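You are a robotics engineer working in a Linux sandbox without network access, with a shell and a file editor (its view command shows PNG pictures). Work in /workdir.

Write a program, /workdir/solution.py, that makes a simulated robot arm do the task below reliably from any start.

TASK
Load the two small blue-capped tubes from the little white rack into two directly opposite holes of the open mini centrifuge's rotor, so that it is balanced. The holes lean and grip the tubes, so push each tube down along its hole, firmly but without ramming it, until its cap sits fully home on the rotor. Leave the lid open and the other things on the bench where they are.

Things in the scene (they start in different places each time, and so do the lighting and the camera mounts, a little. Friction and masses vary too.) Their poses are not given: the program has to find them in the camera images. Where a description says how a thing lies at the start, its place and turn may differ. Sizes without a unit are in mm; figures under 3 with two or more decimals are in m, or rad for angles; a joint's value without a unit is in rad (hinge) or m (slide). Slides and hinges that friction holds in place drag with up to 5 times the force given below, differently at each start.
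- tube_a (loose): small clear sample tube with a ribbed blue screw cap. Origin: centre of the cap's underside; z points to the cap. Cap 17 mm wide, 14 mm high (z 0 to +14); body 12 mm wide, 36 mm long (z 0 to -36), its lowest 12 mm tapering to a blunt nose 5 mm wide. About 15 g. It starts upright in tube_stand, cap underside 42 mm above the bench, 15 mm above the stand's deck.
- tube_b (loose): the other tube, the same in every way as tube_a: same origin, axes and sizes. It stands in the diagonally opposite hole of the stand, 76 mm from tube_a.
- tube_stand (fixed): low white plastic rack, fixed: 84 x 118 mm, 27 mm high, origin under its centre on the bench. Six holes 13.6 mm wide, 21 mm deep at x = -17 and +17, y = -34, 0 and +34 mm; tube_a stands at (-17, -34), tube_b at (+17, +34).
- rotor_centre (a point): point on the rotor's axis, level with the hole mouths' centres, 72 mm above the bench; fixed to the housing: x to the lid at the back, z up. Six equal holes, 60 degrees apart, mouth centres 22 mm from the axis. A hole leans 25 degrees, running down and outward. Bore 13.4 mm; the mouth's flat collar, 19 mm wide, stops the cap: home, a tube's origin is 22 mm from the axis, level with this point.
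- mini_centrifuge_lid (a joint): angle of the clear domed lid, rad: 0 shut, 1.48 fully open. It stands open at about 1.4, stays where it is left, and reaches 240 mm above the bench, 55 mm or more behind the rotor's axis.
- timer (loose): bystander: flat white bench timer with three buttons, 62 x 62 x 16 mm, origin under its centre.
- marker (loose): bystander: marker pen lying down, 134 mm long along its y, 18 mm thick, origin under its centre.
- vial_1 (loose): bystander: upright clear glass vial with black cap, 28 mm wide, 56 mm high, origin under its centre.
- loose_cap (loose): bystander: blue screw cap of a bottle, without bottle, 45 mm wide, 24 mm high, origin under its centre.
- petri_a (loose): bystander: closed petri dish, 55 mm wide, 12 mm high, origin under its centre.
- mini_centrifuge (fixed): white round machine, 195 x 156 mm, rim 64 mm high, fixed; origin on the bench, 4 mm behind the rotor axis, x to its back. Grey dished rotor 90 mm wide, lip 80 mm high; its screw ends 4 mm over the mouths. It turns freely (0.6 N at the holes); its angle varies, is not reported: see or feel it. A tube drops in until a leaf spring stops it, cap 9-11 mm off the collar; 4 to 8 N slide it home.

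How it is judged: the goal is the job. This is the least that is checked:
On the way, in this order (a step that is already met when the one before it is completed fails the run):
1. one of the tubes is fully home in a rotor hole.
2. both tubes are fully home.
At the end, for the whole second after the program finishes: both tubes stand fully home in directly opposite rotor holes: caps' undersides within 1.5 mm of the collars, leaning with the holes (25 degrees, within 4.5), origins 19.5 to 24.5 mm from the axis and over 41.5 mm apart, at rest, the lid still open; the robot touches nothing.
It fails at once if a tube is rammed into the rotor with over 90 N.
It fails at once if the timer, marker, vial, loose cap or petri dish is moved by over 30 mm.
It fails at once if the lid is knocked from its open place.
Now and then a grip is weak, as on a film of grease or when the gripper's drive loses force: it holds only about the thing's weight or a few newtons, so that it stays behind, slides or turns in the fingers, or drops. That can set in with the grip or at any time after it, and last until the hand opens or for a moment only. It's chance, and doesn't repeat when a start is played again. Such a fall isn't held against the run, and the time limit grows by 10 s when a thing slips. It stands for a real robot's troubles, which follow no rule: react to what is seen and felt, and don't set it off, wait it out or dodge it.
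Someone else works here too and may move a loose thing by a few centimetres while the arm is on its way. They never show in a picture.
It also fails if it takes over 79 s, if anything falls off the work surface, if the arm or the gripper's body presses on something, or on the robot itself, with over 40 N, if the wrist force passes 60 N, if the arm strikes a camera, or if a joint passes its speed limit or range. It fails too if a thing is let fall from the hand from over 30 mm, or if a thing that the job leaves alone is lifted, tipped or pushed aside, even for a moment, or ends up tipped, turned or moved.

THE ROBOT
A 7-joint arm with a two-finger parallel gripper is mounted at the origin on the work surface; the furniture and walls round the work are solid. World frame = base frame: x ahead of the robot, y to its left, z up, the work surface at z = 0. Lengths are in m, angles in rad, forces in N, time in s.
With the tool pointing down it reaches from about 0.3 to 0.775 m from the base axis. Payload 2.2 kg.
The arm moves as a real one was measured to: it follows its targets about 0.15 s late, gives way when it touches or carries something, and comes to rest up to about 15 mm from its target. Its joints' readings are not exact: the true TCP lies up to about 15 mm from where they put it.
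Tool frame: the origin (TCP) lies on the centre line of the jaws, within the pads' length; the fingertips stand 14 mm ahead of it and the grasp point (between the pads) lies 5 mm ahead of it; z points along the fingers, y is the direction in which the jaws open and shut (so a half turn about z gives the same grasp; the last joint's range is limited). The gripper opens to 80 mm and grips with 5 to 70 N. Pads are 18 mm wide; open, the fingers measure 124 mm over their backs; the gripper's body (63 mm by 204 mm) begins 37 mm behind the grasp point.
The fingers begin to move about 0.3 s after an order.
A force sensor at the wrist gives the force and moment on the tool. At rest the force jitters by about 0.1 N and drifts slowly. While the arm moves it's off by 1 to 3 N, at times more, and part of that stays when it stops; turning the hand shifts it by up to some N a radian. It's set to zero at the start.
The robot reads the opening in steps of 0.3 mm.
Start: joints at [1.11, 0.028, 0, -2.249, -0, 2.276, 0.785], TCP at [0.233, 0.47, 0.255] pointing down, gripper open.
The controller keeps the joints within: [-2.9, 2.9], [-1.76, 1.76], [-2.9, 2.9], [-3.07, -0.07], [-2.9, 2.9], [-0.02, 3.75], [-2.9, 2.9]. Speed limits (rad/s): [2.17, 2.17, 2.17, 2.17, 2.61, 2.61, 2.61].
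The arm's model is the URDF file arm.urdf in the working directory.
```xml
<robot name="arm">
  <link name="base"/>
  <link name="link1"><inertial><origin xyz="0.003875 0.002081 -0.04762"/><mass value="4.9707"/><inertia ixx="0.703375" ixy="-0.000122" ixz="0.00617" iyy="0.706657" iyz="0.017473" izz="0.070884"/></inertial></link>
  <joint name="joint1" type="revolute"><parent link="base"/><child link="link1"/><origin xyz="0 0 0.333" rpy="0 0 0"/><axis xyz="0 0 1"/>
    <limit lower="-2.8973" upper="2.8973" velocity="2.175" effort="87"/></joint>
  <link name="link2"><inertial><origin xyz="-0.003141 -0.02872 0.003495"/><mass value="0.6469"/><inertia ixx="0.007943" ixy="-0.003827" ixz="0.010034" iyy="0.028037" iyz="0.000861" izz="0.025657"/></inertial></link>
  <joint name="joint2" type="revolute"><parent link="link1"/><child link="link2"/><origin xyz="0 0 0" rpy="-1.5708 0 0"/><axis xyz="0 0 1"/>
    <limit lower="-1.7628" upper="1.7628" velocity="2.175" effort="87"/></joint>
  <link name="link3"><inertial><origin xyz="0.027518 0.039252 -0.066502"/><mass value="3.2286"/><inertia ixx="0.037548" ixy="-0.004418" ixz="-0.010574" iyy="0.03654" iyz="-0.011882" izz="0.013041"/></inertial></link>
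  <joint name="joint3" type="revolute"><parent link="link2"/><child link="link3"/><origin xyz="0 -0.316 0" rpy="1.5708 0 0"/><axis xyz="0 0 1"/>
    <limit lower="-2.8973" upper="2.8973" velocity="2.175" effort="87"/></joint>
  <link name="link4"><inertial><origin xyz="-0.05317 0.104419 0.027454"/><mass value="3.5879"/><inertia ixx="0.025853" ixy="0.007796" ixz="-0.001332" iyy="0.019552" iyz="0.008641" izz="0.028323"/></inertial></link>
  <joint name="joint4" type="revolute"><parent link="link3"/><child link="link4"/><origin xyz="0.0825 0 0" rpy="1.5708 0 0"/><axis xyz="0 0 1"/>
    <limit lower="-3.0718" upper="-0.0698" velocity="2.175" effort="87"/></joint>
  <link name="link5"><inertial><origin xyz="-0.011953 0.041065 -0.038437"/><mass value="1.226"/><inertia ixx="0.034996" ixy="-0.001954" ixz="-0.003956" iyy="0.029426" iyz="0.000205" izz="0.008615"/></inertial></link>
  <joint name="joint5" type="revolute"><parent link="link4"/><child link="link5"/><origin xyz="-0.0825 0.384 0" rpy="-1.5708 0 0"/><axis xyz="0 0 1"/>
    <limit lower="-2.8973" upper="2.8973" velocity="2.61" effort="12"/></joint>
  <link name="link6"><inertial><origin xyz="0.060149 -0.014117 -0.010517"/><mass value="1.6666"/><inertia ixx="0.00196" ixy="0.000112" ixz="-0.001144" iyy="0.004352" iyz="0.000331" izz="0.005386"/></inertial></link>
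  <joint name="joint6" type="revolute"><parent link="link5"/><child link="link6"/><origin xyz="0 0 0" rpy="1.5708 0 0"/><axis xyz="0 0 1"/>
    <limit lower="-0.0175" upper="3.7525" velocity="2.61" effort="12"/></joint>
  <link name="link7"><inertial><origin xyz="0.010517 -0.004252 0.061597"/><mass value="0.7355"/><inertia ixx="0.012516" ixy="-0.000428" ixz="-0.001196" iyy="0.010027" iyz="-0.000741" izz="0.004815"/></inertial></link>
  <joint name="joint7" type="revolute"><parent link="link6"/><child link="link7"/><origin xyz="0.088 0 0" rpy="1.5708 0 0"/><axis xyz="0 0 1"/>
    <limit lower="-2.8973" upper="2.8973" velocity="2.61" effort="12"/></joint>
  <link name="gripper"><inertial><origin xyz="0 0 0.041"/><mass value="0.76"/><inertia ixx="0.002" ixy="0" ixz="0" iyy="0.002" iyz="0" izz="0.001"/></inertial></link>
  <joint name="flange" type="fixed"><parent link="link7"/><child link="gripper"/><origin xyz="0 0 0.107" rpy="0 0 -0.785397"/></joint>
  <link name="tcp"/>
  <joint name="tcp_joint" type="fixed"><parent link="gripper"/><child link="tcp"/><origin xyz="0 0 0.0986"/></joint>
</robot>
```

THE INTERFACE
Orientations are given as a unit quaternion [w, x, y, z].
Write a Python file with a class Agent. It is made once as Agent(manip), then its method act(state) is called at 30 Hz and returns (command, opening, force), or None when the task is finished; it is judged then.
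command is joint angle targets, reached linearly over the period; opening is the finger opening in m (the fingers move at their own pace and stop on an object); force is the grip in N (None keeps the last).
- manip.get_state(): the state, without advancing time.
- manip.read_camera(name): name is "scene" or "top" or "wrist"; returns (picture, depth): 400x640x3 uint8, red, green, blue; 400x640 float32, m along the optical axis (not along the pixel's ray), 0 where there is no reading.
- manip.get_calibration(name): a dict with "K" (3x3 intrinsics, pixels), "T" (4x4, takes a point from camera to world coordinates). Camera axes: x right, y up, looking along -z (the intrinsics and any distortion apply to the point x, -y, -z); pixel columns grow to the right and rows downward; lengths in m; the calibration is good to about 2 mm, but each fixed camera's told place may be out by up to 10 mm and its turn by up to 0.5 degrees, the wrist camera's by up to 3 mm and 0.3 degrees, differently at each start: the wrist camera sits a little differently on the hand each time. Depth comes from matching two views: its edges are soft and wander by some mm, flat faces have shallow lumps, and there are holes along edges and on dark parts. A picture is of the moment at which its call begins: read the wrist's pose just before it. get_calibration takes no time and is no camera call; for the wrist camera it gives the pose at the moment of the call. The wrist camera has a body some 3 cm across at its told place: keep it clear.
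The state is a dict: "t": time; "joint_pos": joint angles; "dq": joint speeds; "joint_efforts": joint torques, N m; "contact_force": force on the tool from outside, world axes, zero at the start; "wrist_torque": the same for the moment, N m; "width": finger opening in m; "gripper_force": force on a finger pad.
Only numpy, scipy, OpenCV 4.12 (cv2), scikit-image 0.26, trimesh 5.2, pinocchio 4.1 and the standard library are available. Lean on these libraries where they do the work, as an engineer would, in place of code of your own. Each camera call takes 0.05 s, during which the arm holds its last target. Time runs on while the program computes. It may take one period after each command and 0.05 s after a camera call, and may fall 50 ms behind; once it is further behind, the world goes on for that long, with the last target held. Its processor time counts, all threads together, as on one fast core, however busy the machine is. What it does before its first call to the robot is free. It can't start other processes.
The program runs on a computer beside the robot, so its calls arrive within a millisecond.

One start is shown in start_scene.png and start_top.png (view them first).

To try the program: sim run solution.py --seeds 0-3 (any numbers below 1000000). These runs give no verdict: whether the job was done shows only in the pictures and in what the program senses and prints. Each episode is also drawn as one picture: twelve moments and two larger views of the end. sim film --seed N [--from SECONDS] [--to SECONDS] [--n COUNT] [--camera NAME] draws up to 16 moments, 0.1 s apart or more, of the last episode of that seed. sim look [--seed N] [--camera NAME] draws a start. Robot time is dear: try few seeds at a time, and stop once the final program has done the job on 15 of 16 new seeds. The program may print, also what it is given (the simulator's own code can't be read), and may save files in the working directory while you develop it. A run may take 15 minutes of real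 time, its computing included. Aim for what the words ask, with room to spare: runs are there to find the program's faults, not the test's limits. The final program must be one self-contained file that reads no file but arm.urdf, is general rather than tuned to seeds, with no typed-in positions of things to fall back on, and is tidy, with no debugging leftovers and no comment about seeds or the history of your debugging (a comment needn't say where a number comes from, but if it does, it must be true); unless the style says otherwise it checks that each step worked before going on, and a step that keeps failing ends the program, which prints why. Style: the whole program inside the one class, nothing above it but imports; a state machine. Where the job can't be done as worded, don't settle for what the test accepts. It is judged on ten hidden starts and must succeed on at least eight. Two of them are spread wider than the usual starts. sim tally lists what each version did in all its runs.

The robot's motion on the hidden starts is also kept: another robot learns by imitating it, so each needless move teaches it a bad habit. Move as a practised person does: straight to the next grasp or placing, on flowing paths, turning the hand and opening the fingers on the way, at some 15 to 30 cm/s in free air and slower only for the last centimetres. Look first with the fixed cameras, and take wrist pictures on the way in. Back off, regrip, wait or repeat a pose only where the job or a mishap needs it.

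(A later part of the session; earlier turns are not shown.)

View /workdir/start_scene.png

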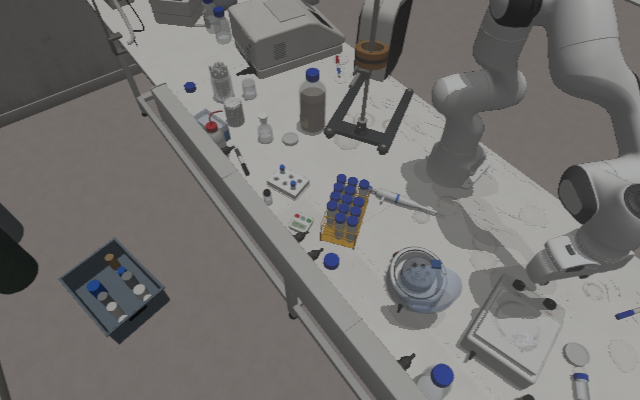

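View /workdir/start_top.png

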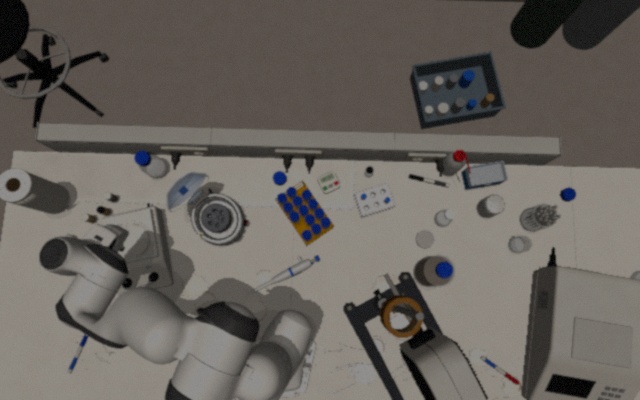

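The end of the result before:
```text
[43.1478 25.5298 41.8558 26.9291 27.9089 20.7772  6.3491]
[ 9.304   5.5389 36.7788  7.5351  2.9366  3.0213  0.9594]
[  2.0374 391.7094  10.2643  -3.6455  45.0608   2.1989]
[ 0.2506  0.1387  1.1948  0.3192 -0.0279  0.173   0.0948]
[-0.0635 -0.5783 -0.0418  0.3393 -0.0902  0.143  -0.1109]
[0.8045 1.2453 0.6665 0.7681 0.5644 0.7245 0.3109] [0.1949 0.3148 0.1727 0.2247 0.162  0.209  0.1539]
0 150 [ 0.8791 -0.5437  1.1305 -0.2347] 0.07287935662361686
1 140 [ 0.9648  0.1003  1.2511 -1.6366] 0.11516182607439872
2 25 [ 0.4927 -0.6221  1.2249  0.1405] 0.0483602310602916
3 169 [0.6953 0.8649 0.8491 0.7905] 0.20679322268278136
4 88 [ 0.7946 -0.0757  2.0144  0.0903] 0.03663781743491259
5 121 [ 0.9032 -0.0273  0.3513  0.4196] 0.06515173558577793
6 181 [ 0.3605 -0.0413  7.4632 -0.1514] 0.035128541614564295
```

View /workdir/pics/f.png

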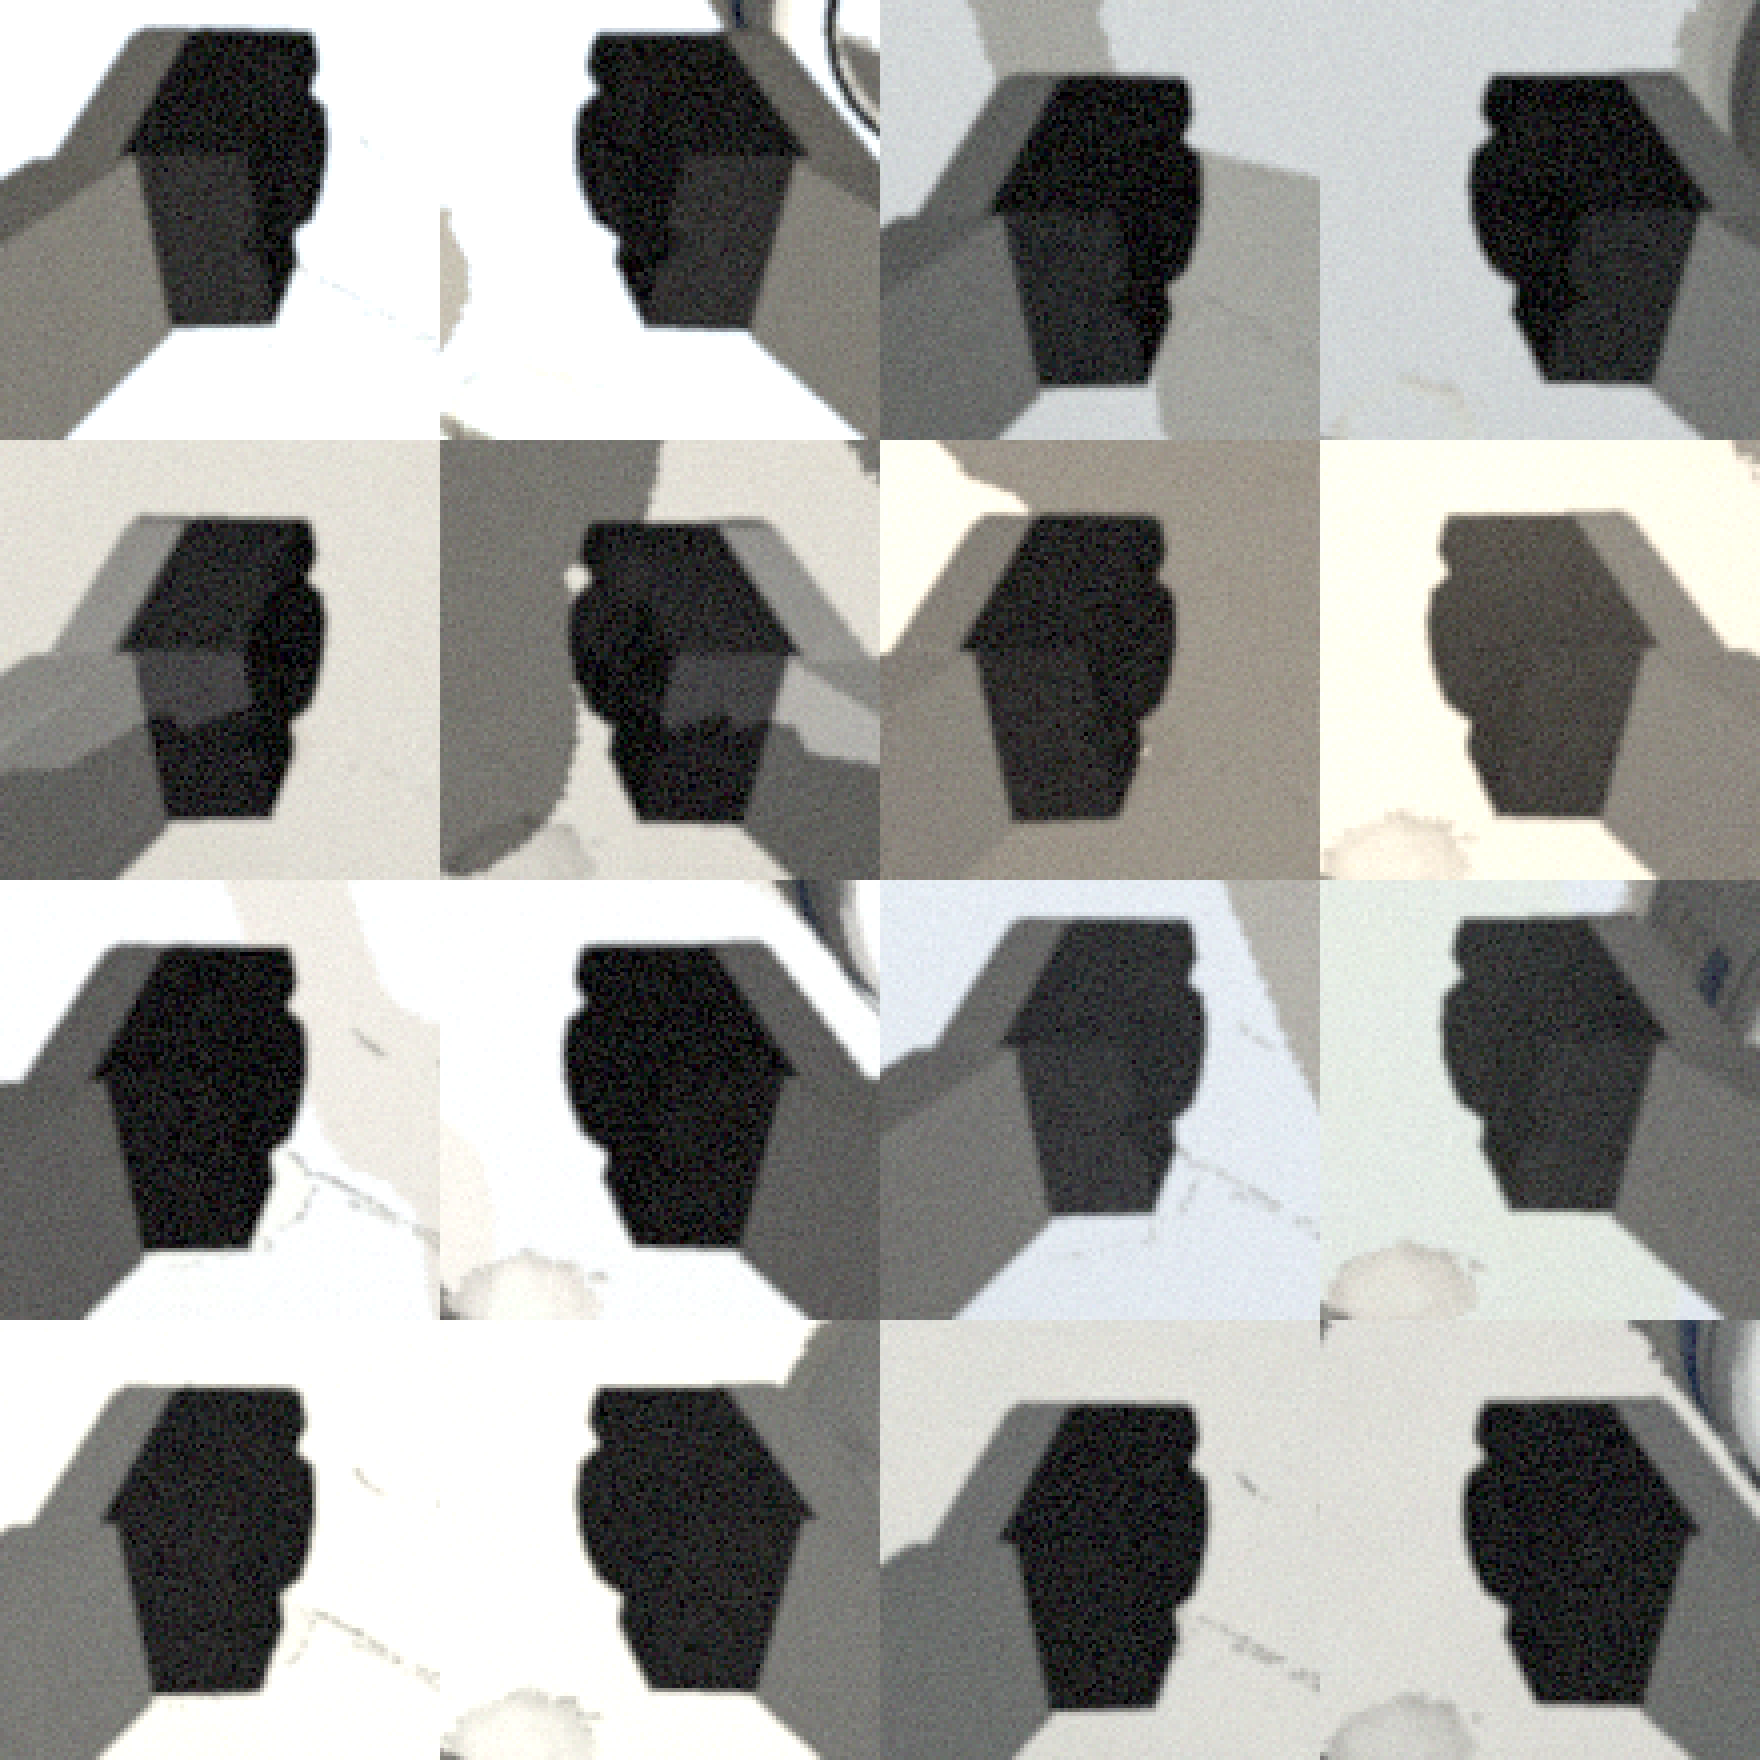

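```bash
cd /workdir; cat > dev/id2.py <<'E'
from c import *
from base import Base
import pinocchio as pin
class A(Base):
    def run(s): yield
a=A(None)
for delay in (0,.01,.02,.03,.04,.05):
  X=[];Y=[];V=[];AC=[]
  for f in sorted(glob.glob('data/p1_*')):
    log,pics=pickle.load(open(f,'rb'))
    tt=[];cc=[]
    for k in range(1,len(log)): tt+=[log[k][0],log[k][0]+1/30-1e-4];cc+=[log[k-1][2],log[k][2]]
    cc=np.array(cc)
    for k in range(2,len(log)-1):
        st=log[k][3];c=np.array([np.interp(st['t']-delay,tt,cc[:,j]) for j in range(7)]);q=st['joint_pos'];dq=st['dq']
        if c[6]<-2.85 or abs(dq).max()>1.5:continue
        J=pin.computeFrameJacobian(a.model,a.data,q,a.f,pin.LOCAL_WORLD_ALIGNED).copy()
        R=a.fk(q)[:3,:3]
        e=c-q;tau=st['joint_efforts']-pin.rnea(a.model,a.data,q,dq,0*dq)
        Jf=J[:3]+pin.skew(R[:,2]*.0986)@J[3:]
        X.append(np.c_[np.diag(e),np.diag(-dq),Jf.T@Jf@e,J[3:].T@J[3:]@e,-Jf.T@Jf@dq,-J[3:].T@J[3:]@dq,np.eye(7)]);Y.append(tau);V.append(dq)
  X=np.array(X);Y=np.array(Y);V=np.array(V)
  w=np.linalg.lstsq(X.reshape(-1,X.shape[2]),Y.ravel(),rcond=None)[0]
  print(delay,w[:7],w[7:14],w[14:18],w[18:],sep='\n  ');print('  res',(Y-X@w).std(0))
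for t,q,c,st in log[::8]:
    print('%.2f'%t,np.round(st['joint_efforts']-pin.rnea(a.model,a.data,st['joint_pos'],st['dq'],0*q),2),np.round(st['dq'],2))
L=[]
for f,c0,l in zip(sorted(glob.glob('data/p1_*')),([.453,.217],[.415,.2518]),(50,40)):
    log,pics=pickle.load(open(f,'rb'))
    Z=np.array([p[3] for p in pics[7:]]);Z[Z==0]=np.nan;z=np.nan_to_num(np.nanmedian(Z,0));tag,st,i,_,c=pics[8]
    P=cloud(z,c,np.linalg.inv(a.fk(st['joint_pos']))@c['T'])[(z>0)&(z<.135)]*1000
    for ax in (0,1):
        im=np.zeros((500,900,3),'u1');im[::50]=50;im[:,::50]=50;im[300]=120;im[:,450]=120
        x=(P[:,ax]*10+450).astype(int);y=(P[:,2]*10+300).astype(int);ok=(x>=0)&(x<900)&(y>=0)&(y<500);im[y[ok],x[ok]]=255;L.append(im)
cv2.imwrite('pics/f.png',grid(L,2))
L=[]
for f in sorted(glob.glob('data/start_*'))[:3]:
    d=pickle.load(open(f,'rb'));_,_,c0,l=a.survey(*d['top'])
    ims=[np.zeros((600,600,3),'u1') for _ in range(3)]
    for im in ims: im[::40]=40;im[:,::40]=40
    for n,col in(('top',(0,255,0)),('scene',(0,128,255))):
        i,z,c=d[n];P=cloud(z,c)[z>0]-[*c0,0];P=P@np.array([[np.cos(l),-np.sin(l),0],[np.sin(l),np.cos(l),0],[0,0,1]])*2000
        P=P[(abs(P[:,0])<279)&(abs(P[:,1])<200)&(P[:,2]>60)&(P[:,2]<560)].astype(int)
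        for p in P:
            cv2.circle(ims[0],(p[0]+280,600-p[2]),1,col);cv2.circle(ims[1],(p[1]+280,600-p[2]),1,col);cv2.circle(ims[2],(p[0]+280,280-p[1]),1,col)
    L+=ims
cv2.imwrite('pics/lid.png',grid(L,3))
E
python dev/id2.py 2>&1 | grep -v Warn
```

View /workdir/pics/f.png

View /workdir/pics/lid.png

```text
0
  [47.2976 25.7222 46.5388 29.1057 27.7214 21.9529  6.8272]
  [9.6001 5.4394 1.4323 6.2879 2.8941 2.866  0.8913]
  [407.2092  10.6945  42.6028   2.3877]
  [-0.0474 -0.5545 -0.0561  0.3024 -0.1021  0.1248 -0.1259]
  res [0.2104 0.3227 0.1911 0.2332 0.168  0.2146 0.1603]
0.01
  [46.9424 26.3484 46.2146 29.4263 28.589  22.4737  7.3909]
  [9.0163 5.6044 2.2934 6.3775 2.9307 2.7776 0.9508]
  [443.508   11.4745  42.8823   2.4006]
  [-0.0421 -0.4873 -0.0455  0.2541 -0.0916  0.1051 -0.1188]
  res [0.1898 0.2917 0.175  0.2064 0.1532 0.1873 0.1433]
0.02
  [46.5383 27.0458 45.9427 29.5368 29.7753 22.9724  8.0086]
  [8.413  5.8022 3.1277 6.4325 3.0026 2.6735 1.0092]
  [483.9894  12.2412  42.905    2.3922]
  [-0.0353 -0.414  -0.0351  0.2007 -0.0796  0.0861 -0.1119]
  res [0.1668 0.2571 0.1566 0.178  0.1321 0.1593 0.1234]
0.03
  [45.8337 27.7567 45.7493 29.3954 30.9683 23.4245  8.6134]
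  [7.7588 6.0235 3.8266 6.4492 3.0703 2.552  1.0549]
  [528.8206  12.9724  42.6244   2.3603]
  [-0.0292 -0.3356 -0.0248  0.1423 -0.0666  0.0683 -0.1055]
  res [0.1418 0.2185 0.1357 0.1485 0.1089 0.1309 0.1007]
0.04
  [44.8528 28.4336 45.8731 29.0505 31.8891 23.7928  9.0631]
  [7.0635 6.191  4.3375 6.3888 3.1164 2.404  1.0586]
  [572.0048  13.5547  41.6236   2.3   ]
  [-0.0249 -0.2634 -0.017   0.0876 -0.0555  0.0538 -0.1004]
  res [0.1171 0.1804 0.1142 0.122  0.0898 0.1057 0.0789]
0.05
  [43.8883 29.2385 45.6394 28.5404 32.9416 24.0941  9.447 ]
  [6.4049 6.3692 4.6988 6.295  3.1324 2.2321 1.0415]
  [615.4895  14.0566  39.6879   2.2154]
  [-0.0199 -0.1898 -0.007   0.0338 -0.043   0.0417 -0.0965]
  res [0.0914 0.1409 0.0912 0.0996 0.0648 0.0828 0.057 ]
0.05 [-0.02 -0.76  0.02  0.32 -0.01  0.04 -0.09] [-0. -0. -0.  0.  0.  0.  0.]
0.32 [-0.12 -0.51 -0.11 -0.14 -0.11  0.09 -0.31] [-0.    0.01 -0.    0.    0.    0.   -0.  ]
0.58 [-1.98 -1.72 -1.61 -0.49 -0.21  0.13 -0.57] [-0.03  0.   -0.   -0.03 -0.   -0.   -0.32]
0.85 [-1.47 -3.61 -1.16 -0.34 -0.15  0.38 -0.53] [-0.13 -0.1  -0.01 -0.14  0.    0.   -0.86]
1.12 [-1.56 -2.79 -1.32 -0.39 -0.12  0.79 -0.53] [-0.22 -0.22 -0.01 -0.27 -0.    0.01 -1.39]
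1.38 [-1.39 -2.57 -1.16 -0.2  -0.09  0.82 -0.49] [-0.31 -0.25 -0.01 -0.31  0.    0.06 -1.82]
1.65 [-1.17 -2.4  -0.99 -0.04 -0.09  0.9  -0.42] [-0.37 -0.25 -0.01 -0.3   0.    0.04 -2.05]
1.92 [-0.95 -2.25 -0.77  0.12 -0.04  1.04 -0.38] [-0.39 -0.2  -0.   -0.23  0.    0.03 -2.03]
2.18 [-0.74 -2.22 -0.47  0.21 -0.05  1.17 -0.36] [-0.35 -0.13  0.   -0.15  0.    0.02 -1.76]
2.45 [-0.62 -2.32 -0.12  0.25 -0.06  1.24 -0.37] [-0.25 -0.07  0.   -0.08 -0.    0.01 -1.27]
2.72 [-0.62 -2.42  0.13  0.21 -0.08  1.28 -0.38] [-0.13 -0.02 -0.   -0.03 -0.    0.01 -0.7 ]
2.98 [-0.79 -2.44  0.24  0.18 -0.16  1.3  -0.42] [-0.02 -0.   -0.   -0.01 -0.    0.   -0.21]
3.25 [-0.9  -2.49  0.2   0.15 -0.17  1.27 -0.48] [ 0.   -0.   -0.   -0.    0.   -0.   -0.02]
3.52 [-0.89 -2.5   0.24  0.17 -0.2   1.27 -0.53] [-0.  0.  0. -0. -0.  0. -0.]
3.78 [-0.87 -2.48  0.22  0.15 -0.18  1.27 -0.53] [-0. -0. -0.  0. -0.  0. -0.]
4.10 [-0.9  -2.48  0.22  0.17 -0.18  1.25 -0.48] [ 0.  0. -0. -0. -0. -0. -0.]
4.37 [-0.83 -2.02  0.24 -0.03 -0.11  1.29 -0.48] [ 0.   -0.   -0.   -0.02 -0.    0.06 -0.  ]
4.63 [-0.53  0.71  0.41 -0.25  0.5   1.28 -0.52] [-0.    0.06  0.   -0.13  0.    0.44 -0.02]
4.90 [ 0.23  0.24  0.68  0.19  0.9   1.31 -0.51] [ 0.    0.34  0.02 -0.1   0.15  0.78 -0.11]
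5.17 [ 0.83 -0.94  0.74  0.45  0.9   1.28 -0.5 ] [ 0.06  0.42  0.01 -0.02  0.35  0.75 -0.26]
5.43 [ 0.57 -1.97  0.61  1.71  0.82  1.34 -0.49] [ 0.1   0.25  0.   -0.    0.43  0.42 -0.34]
5.70 [ 0.48 -1.27  0.39  1.88  0.82  1.38 -0.47] [ 0.01  0.01 -0.    0.01  0.06  0.03 -0.05]
5.97 [ 0.57 -1.09  0.45  1.69  0.86  1.36 -0.52] [ 0.  0. -0.  0.  0. -0. -0.]
6.23 [ 0.59 -1.1   0.41  1.67  0.87  1.37 -0.51] [-0.  0. -0.  0.  0. -0.  0.]
6.50 [ 0.55 -1.11  0.43  1.66  0.86  1.36 -0.51] [-0.  0. -0.  0.  0. -0. -0.]
6.82 [ 0.66 -1.1   0.56  1.84  0.87  1.39 -0.5 ] [ 0.01 -0.    0.    0.    0.05  0.05 -0.05]
7.08 [ 0.59 -0.74  0.61  1.64  0.85  1.36 -0.53] [ 0.01 -0.    0.01  0.    0.06  0.05 -0.06]
7.35 [ 0.55 -0.53  0.58  1.67  0.88  1.37 -0.48] [-0.    0.    0.    0.    0.01  0.01 -0.01]
7.62 [ 0.52 -0.62  0.61  1.73  0.82  1.36 -0.49] [ 0.    0.01  0.    0.01 -0.    0.   -0.  ]
7.88 [ 0.48 -0.64  0.63  1.71  0.83  1.36 -0.46] [-0.    0.    0.    0.01 -0.    0.    0.  ]
8.20 [ 0.46 -0.67  0.62  1.7   0.76  1.36 -0.4 ] [-0. -0.  0.  0. -0.  0.  0.]
8.47 [ 0.75 -0.05  0.69  1.53  0.96  1.39 -0.58] [ 0.01  0.02  0.01 -0.    0.16  0.06 -0.11]
8.73 [ 1.41  0.29  1.14  2.51  1.04  1.35 -0.51] [ 0.3   0.28  0.02  0.14  1.66  0.34 -0.25]
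9.00 [-0.9  -0.92 -0.65  1.64  0.38  1.39 -0.87] [ 0.27  0.41 -0.    0.52  2.4   0.13 -0.  ]
9.27 [ 0.16 -1.72 -0.26  0.99  0.45  1.32 -0.14] [ 0.    0.14 -0.    0.18  0.47  0.01 -0.  ]
9.53 [-0.08 -0.9  -0.43  1.2   0.73  1.27  0.13] [ 0.   -0.   -0.    0.    0.02  0.   -0.  ]
9.80 [-0.06 -0.91 -0.45  1.24  0.74  1.26  0.15] [ 0.  0.  0. -0.  0.  0.  0.]
10.12 [ 0.15 -0.95 -0.25  1.21 -0.23  1.27 -0.13] [-0. -0. -0. -0.  0.  0. -0.]
10.38 [-4.36 -1.48 -3.4  -1.8  -0.55  0.9   0.44] [-0.24 -0.   -0.03 -0.32 -2.52 -0.    0.09]
10.65 [ 3.68 -4.81  3.93  3.42 -1.23 -0.4   0.4 ] [-0.34 -0.13  0.    0.11 -2.61 -0.83  0.98]
10.92 [-2.23 -1.9  -1.21  1.43 -0.41 -0.38  0.46] [-0.05 -0.02 -0.    0.07 -0.33 -0.34  0.03]
11.18 [-0.74 -2.1   0.01  1.65 -0.74 -0.48  0.3 ] [-0.    0.    0.   -0.   -0.02 -0.01 -0.  ]
11.45 [-0.76 -2.09  0.01  1.63 -0.71 -0.49  0.32] [ 0.  0. -0. -0.  0.  0. -0.]
11.77 [-0.77 -2.07 -0.03  1.61 -0.71 -0.51  0.3 ] [ 0. -0. -0.  0. -0.  0. -0.]
12.03 [-0.9  -1.38 -0.1   0.8  -0.65 -0.5   0.31] [-0.   -0.    0.   -0.   -0.   -0.01  0.  ]
12.30 [-1.19 -0.35 -0.4  -0.18 -0.53  0.    0.22] [-0.01  0.02 -0.   -0.05 -0.   -0.    0.  ]
12.57 [-1.06 -0.9  -0.34  0.18 -0.41  0.84  0.12] [-0.01  0.03 -0.   -0.02 -0.   -0.   -0.  ]
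12.83 [-1.1  -0.77 -0.35  0.01 -0.39  0.89  0.15] [-0. -0.  0. -0. -0. -0. -0.]
13.10 [-1.11 -0.78 -0.34 -0.   -0.39  0.9   0.15] [ 0.  0.  0.  0. -0.  0.  0.]
13.37 [-1.07 -0.77 -0.37  0.02 -0.38  0.89  0.15] [-0. -0. -0. -0. -0. -0.  0.]
13.68 [-1.15 -2.23 -0.38  0.34 -0.43  0.84  0.14] [-0. -0.  0. -0.  0. -0.  0.]
13.95 [-1.16 -6.91 -0.38  0.66 -0.69 -0.5   0.13] [-0.03 -0.45  0.   -0.13 -0.02 -0.26 -0.  ]
14.22 [-0.98 -1.57 -0.32 -0.4  -0.69 -0.52  0.13] [-0.04 -0.83 -0.   -0.21 -0.03 -0.63  0.  ]
14.48 [-1.02  1.09 -0.25 -0.5  -0.73 -0.53  0.19] [-0.   -0.25 -0.   -0.12 -0.01 -0.11 -0.  ]
14.80 [-1.04 -0.94 -0.26  0.35 -0.66 -0.3   0.18] [ 0. -0.  0. -0. -0.  0. -0.]
15.07 [-1.45 -1.01 -0.59  0.06 -0.67 -0.38  0.11] [-0.03 -0.    0.   -0.   -0.    0.    0.  ]
15.33 [-2.1  -2.94 -1.46 -0.02 -0.65 -0.31 -0.54] [-0.26 -0.01 -0.   -0.07 -0.02  0.   -0.02]
15.60 [-2.07 -3.   -1.65  0.28 -0.51 -0.48 -0.56] [-0.63 -0.17 -0.04 -0.18 -0.   -0.04 -0.35]
15.87 [-1.38 -1.63 -1.06  0.68 -0.37 -0.45 -0.54] [-0.97 -0.09 -0.02 -0.07 -0.   -0.05 -0.55]
16.13 [ 0.16  0.8   0.28  3.08 -0.72 -0.45 -1.11] [-1.06  0.12 -0.    0.16 -0.04 -0.01  0.  ]
16.40 [ 0.55  0.55  1.06  2.19 -0.73 -0.57 -0.93] [-0.84  0.58  0.    0.61 -0.05 -0.08  0.  ]
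16.67 [ 0.93 -1.46  1.86  1.79 -0.79 -0.59 -0.77] [-0.51  0.63 -0.    0.72 -0.04 -0.16  0.  ]
16.93 [ 0.78 -1.89  2.2   1.51 -0.72 -0.63 -0.56] [-0.24  0.4   0.    0.51 -0.02 -0.17  0.  ]
17.20 [ 0.21 -1.75  1.71  1.55 -0.73 -0.58 -0.37] [-0.07  0.15  0.02  0.19 -0.   -0.08  0.  ]
17.47 [-0.7  -1.17  0.89  1.92 -0.64 -0.52 -0.23] [-0.    0.    0.01  0.01 -0.   -0.01 -0.  ]
17.73 [-0.74 -1.24  0.88  1.97 -0.64 -0.54 -0.26] [ 0. -0.  0.  0.  0. -0.  0.]
18.00 [-0.74 -1.25  0.88  1.98 -0.63 -0.55 -0.27] [-0. -0.  0. -0.  0. -0.  0.]
18.27 [-0.76 -1.23  0.85  1.97 -0.63 -0.54 -0.27] [ 0. -0. -0.  0.  0.  0.  0.]
18.58 [-0.74 -0.39  0.85  1.34 -0.64 -0.55 -0.23] [-0.    0.01 -0.   -0.   -0.   -0.    0.  ]
18.85 [-0.76  0.58  0.82  0.47 -0.69  1.2  -0.26] [-0.    0.19 -0.    0.    0.   -0.   -0.  ]
19.12 [-0.63 -1.79  0.92  1.06 -0.63  1.34 -0.26] [-0.    0.28  0.    0.   -0.    0.27 -0.  ]
19.38 [-0.55 -2.84  1.03  2.12 -0.64  1.35 -0.28] [ 0.    0.05  0.   -0.    0.    0.06  0.  ]
19.65 [-0.61 -2.17  0.96  1.78 -0.64  1.29 -0.26] [ 0. -0. -0. -0.  0.  0. -0.]
  Z=np.array([p[3] for p in pics[7:]]);Z[Z==0]=np.nan;z=np.nan_to_num(np.nanmedian(Z,0));tag,st,i,_,c=pics[8]
 [-0.  0. -0.  0.  0. -0.  0.]
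20.18 [-0.6  -2.16  0.95  1.77 -0.63  1.25 -0.27] [-0.  0. -0. -0. -0.  0. -0.]
20.50 [-0.75 -2.31  0.86  1.8  -0.73  1.29 -0.28] [ 0.   -0.    0.   -0.   -0.01  0.    0.  ]
20.77 [-0.62 -3.66  1.04  1.8  -0.65  1.08 -0.28] [-0.06 -0.01  0.03  0.   -0.11  0.   -0.  ]
21.03 [-0.55 -3.21  1.06  0.62 -0.69  0.55 -0.25] [-0.02 -0.02  0.02  0.   -0.03  0.   -0.  ]
21.30 [-0.72 -3.31  0.87 -0.1  -0.63  0.17 -0.27] [ 0.   -0.   -0.   -0.02  0.    0.   -0.  ]
21.57 [-0.74 -3.48  0.74  0.1  -0.51  0.01 -0.24] [-0.   -0.01 -0.   -0.02  0.   -0.    0.  ]
21.83 [-0.73 -3.24  0.58  0.03 -0.41 -0.21 -0.19] [ 0.   -0.01 -0.   -0.01  0.    0.   -0.  ]
22.10 [-0.37 -3.26  0.8   0.35 -0.38 -0.28 -0.21] [ 0. -0. -0.  0. -0.  0. -0.]
22.37 [-0.15 -3.28  0.84  0.9  -0.37 -0.24 -0.22] [-0. -0.  0.  0. -0.  0.  0.]
22.63 [-0.11 -3.28  0.9   0.89 -0.38 -0.23 -0.24] [ 0. -0. -0. -0.  0.  0. -0.]
22.95 [-0.1  -3.3   0.92  0.91 -0.39 -0.25 -0.23] [ 0. -0.  0. -0. -0.  0.  0.]
23.22 [ 0.22 -3.28  0.84  0.13 -0.38 -0.3  -0.19] [ 0.   -0.    0.02  0.    0.   -0.    0.  ]
23.48 [ 0.14 -3.27  0.83  0.15 -0.41 -0.33 -0.25] [-0.  0.  0. -0.  0. -0.  0.]
23.80 [ 0.15 -3.27  0.83  0.15 -0.4  -0.3  -0.22] [ 0. -0. -0. -0. -0.  0. -0.]
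24.07 [ 0.14 -3.79  0.84  0.48 -0.4  -0.42 -0.22] [-0.   -0.02 -0.   -0.    0.   -0.   -0.  ]
24.33 [ 0.18 -3.03  0.85 -0.11 -0.43 -0.57 -0.21] [-0.   -0.01  0.   -0.   -0.   -0.    0.  ]
24.60 [ 0.16 -3.22  0.85  0.07 -0.41 -0.52 -0.23] [ 0. -0. -0. -0. -0. -0.  0.]
24.92 [-0.02 -3.21  0.69 -0.03 -0.4  -0.52 -0.23] [ 0.  0. -0. -0.  0.  0. -0.]
25.18 [-0.73 -3.43  0.05  0.16 -0.35 -0.38 -0.18] [-0.   -0.02  0.   -0.02 -0.   -0.   -0.  ]
25.45 [-0.69 -3.27  0.11  0.03 -0.38 -0.41 -0.19] [ 0. -0.  0. -0. -0.  0.  0.]
25.77 [-0.7  -3.31  0.1   0.02 -0.36 -0.4  -0.18] [ 0.  0. -0.  0.  0. -0. -0.]
26.03 [-0.76 -3.32 -0.01  0.79 -0.36 -0.3  -0.2 ] [-0.02 -0.    0.   -0.    0.   -0.    0.  ]
26.30 [-0.52 -3.32  0.27  0.79 -0.37 -0.35 -0.19] [-0.  0.  0. -0. -0. -0.  0.]
26.57 [-0.46 -3.33  0.27  0.77 -0.38 -0.32 -0.21] [-0.  0. -0.  0.  0.  0.  0.]
26.88 [-0.49 -2.53  0.28  0.33 -0.36 -0.34 -0.2 ] [-0. -0.  0.  0. -0. -0.  0.]
27.15 [-0.53 -1.98  0.25  0.06 -0.37 -0.36 -0.17] [ 0. -0. -0.  0. -0.  0.  0.]
27.42 [-0.49 -1.97  0.25  0.06 -0.38 -0.32 -0.2 ] [-0.  0. -0. -0.  0. -0. -0.]
plane [ 0.0011  0.0002 -0.0091] tubes [ 0.4187 -0.3001  0.052 ] [ 0.4458 -0.3716  0.052 ] rotor [0.394 0.262] 2.587946 lid 32.15527637520967 386
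plane [ 0.0016 -0.0053 -0.0049] tubes [ 0.365  -0.2753  0.052 ] [ 0.4082 -0.212   0.052 ] rotor [0.414 0.186] 2.5420232 lid 33.20965612394498 250
plane [0.0042 0.0024 0.0019] tubes [ 0.3465 -0.2508  0.052 ] [ 0.359  -0.3265  0.052 ] rotor [0.438 0.258] 2.243812 lid 34.40083187462696 333
```

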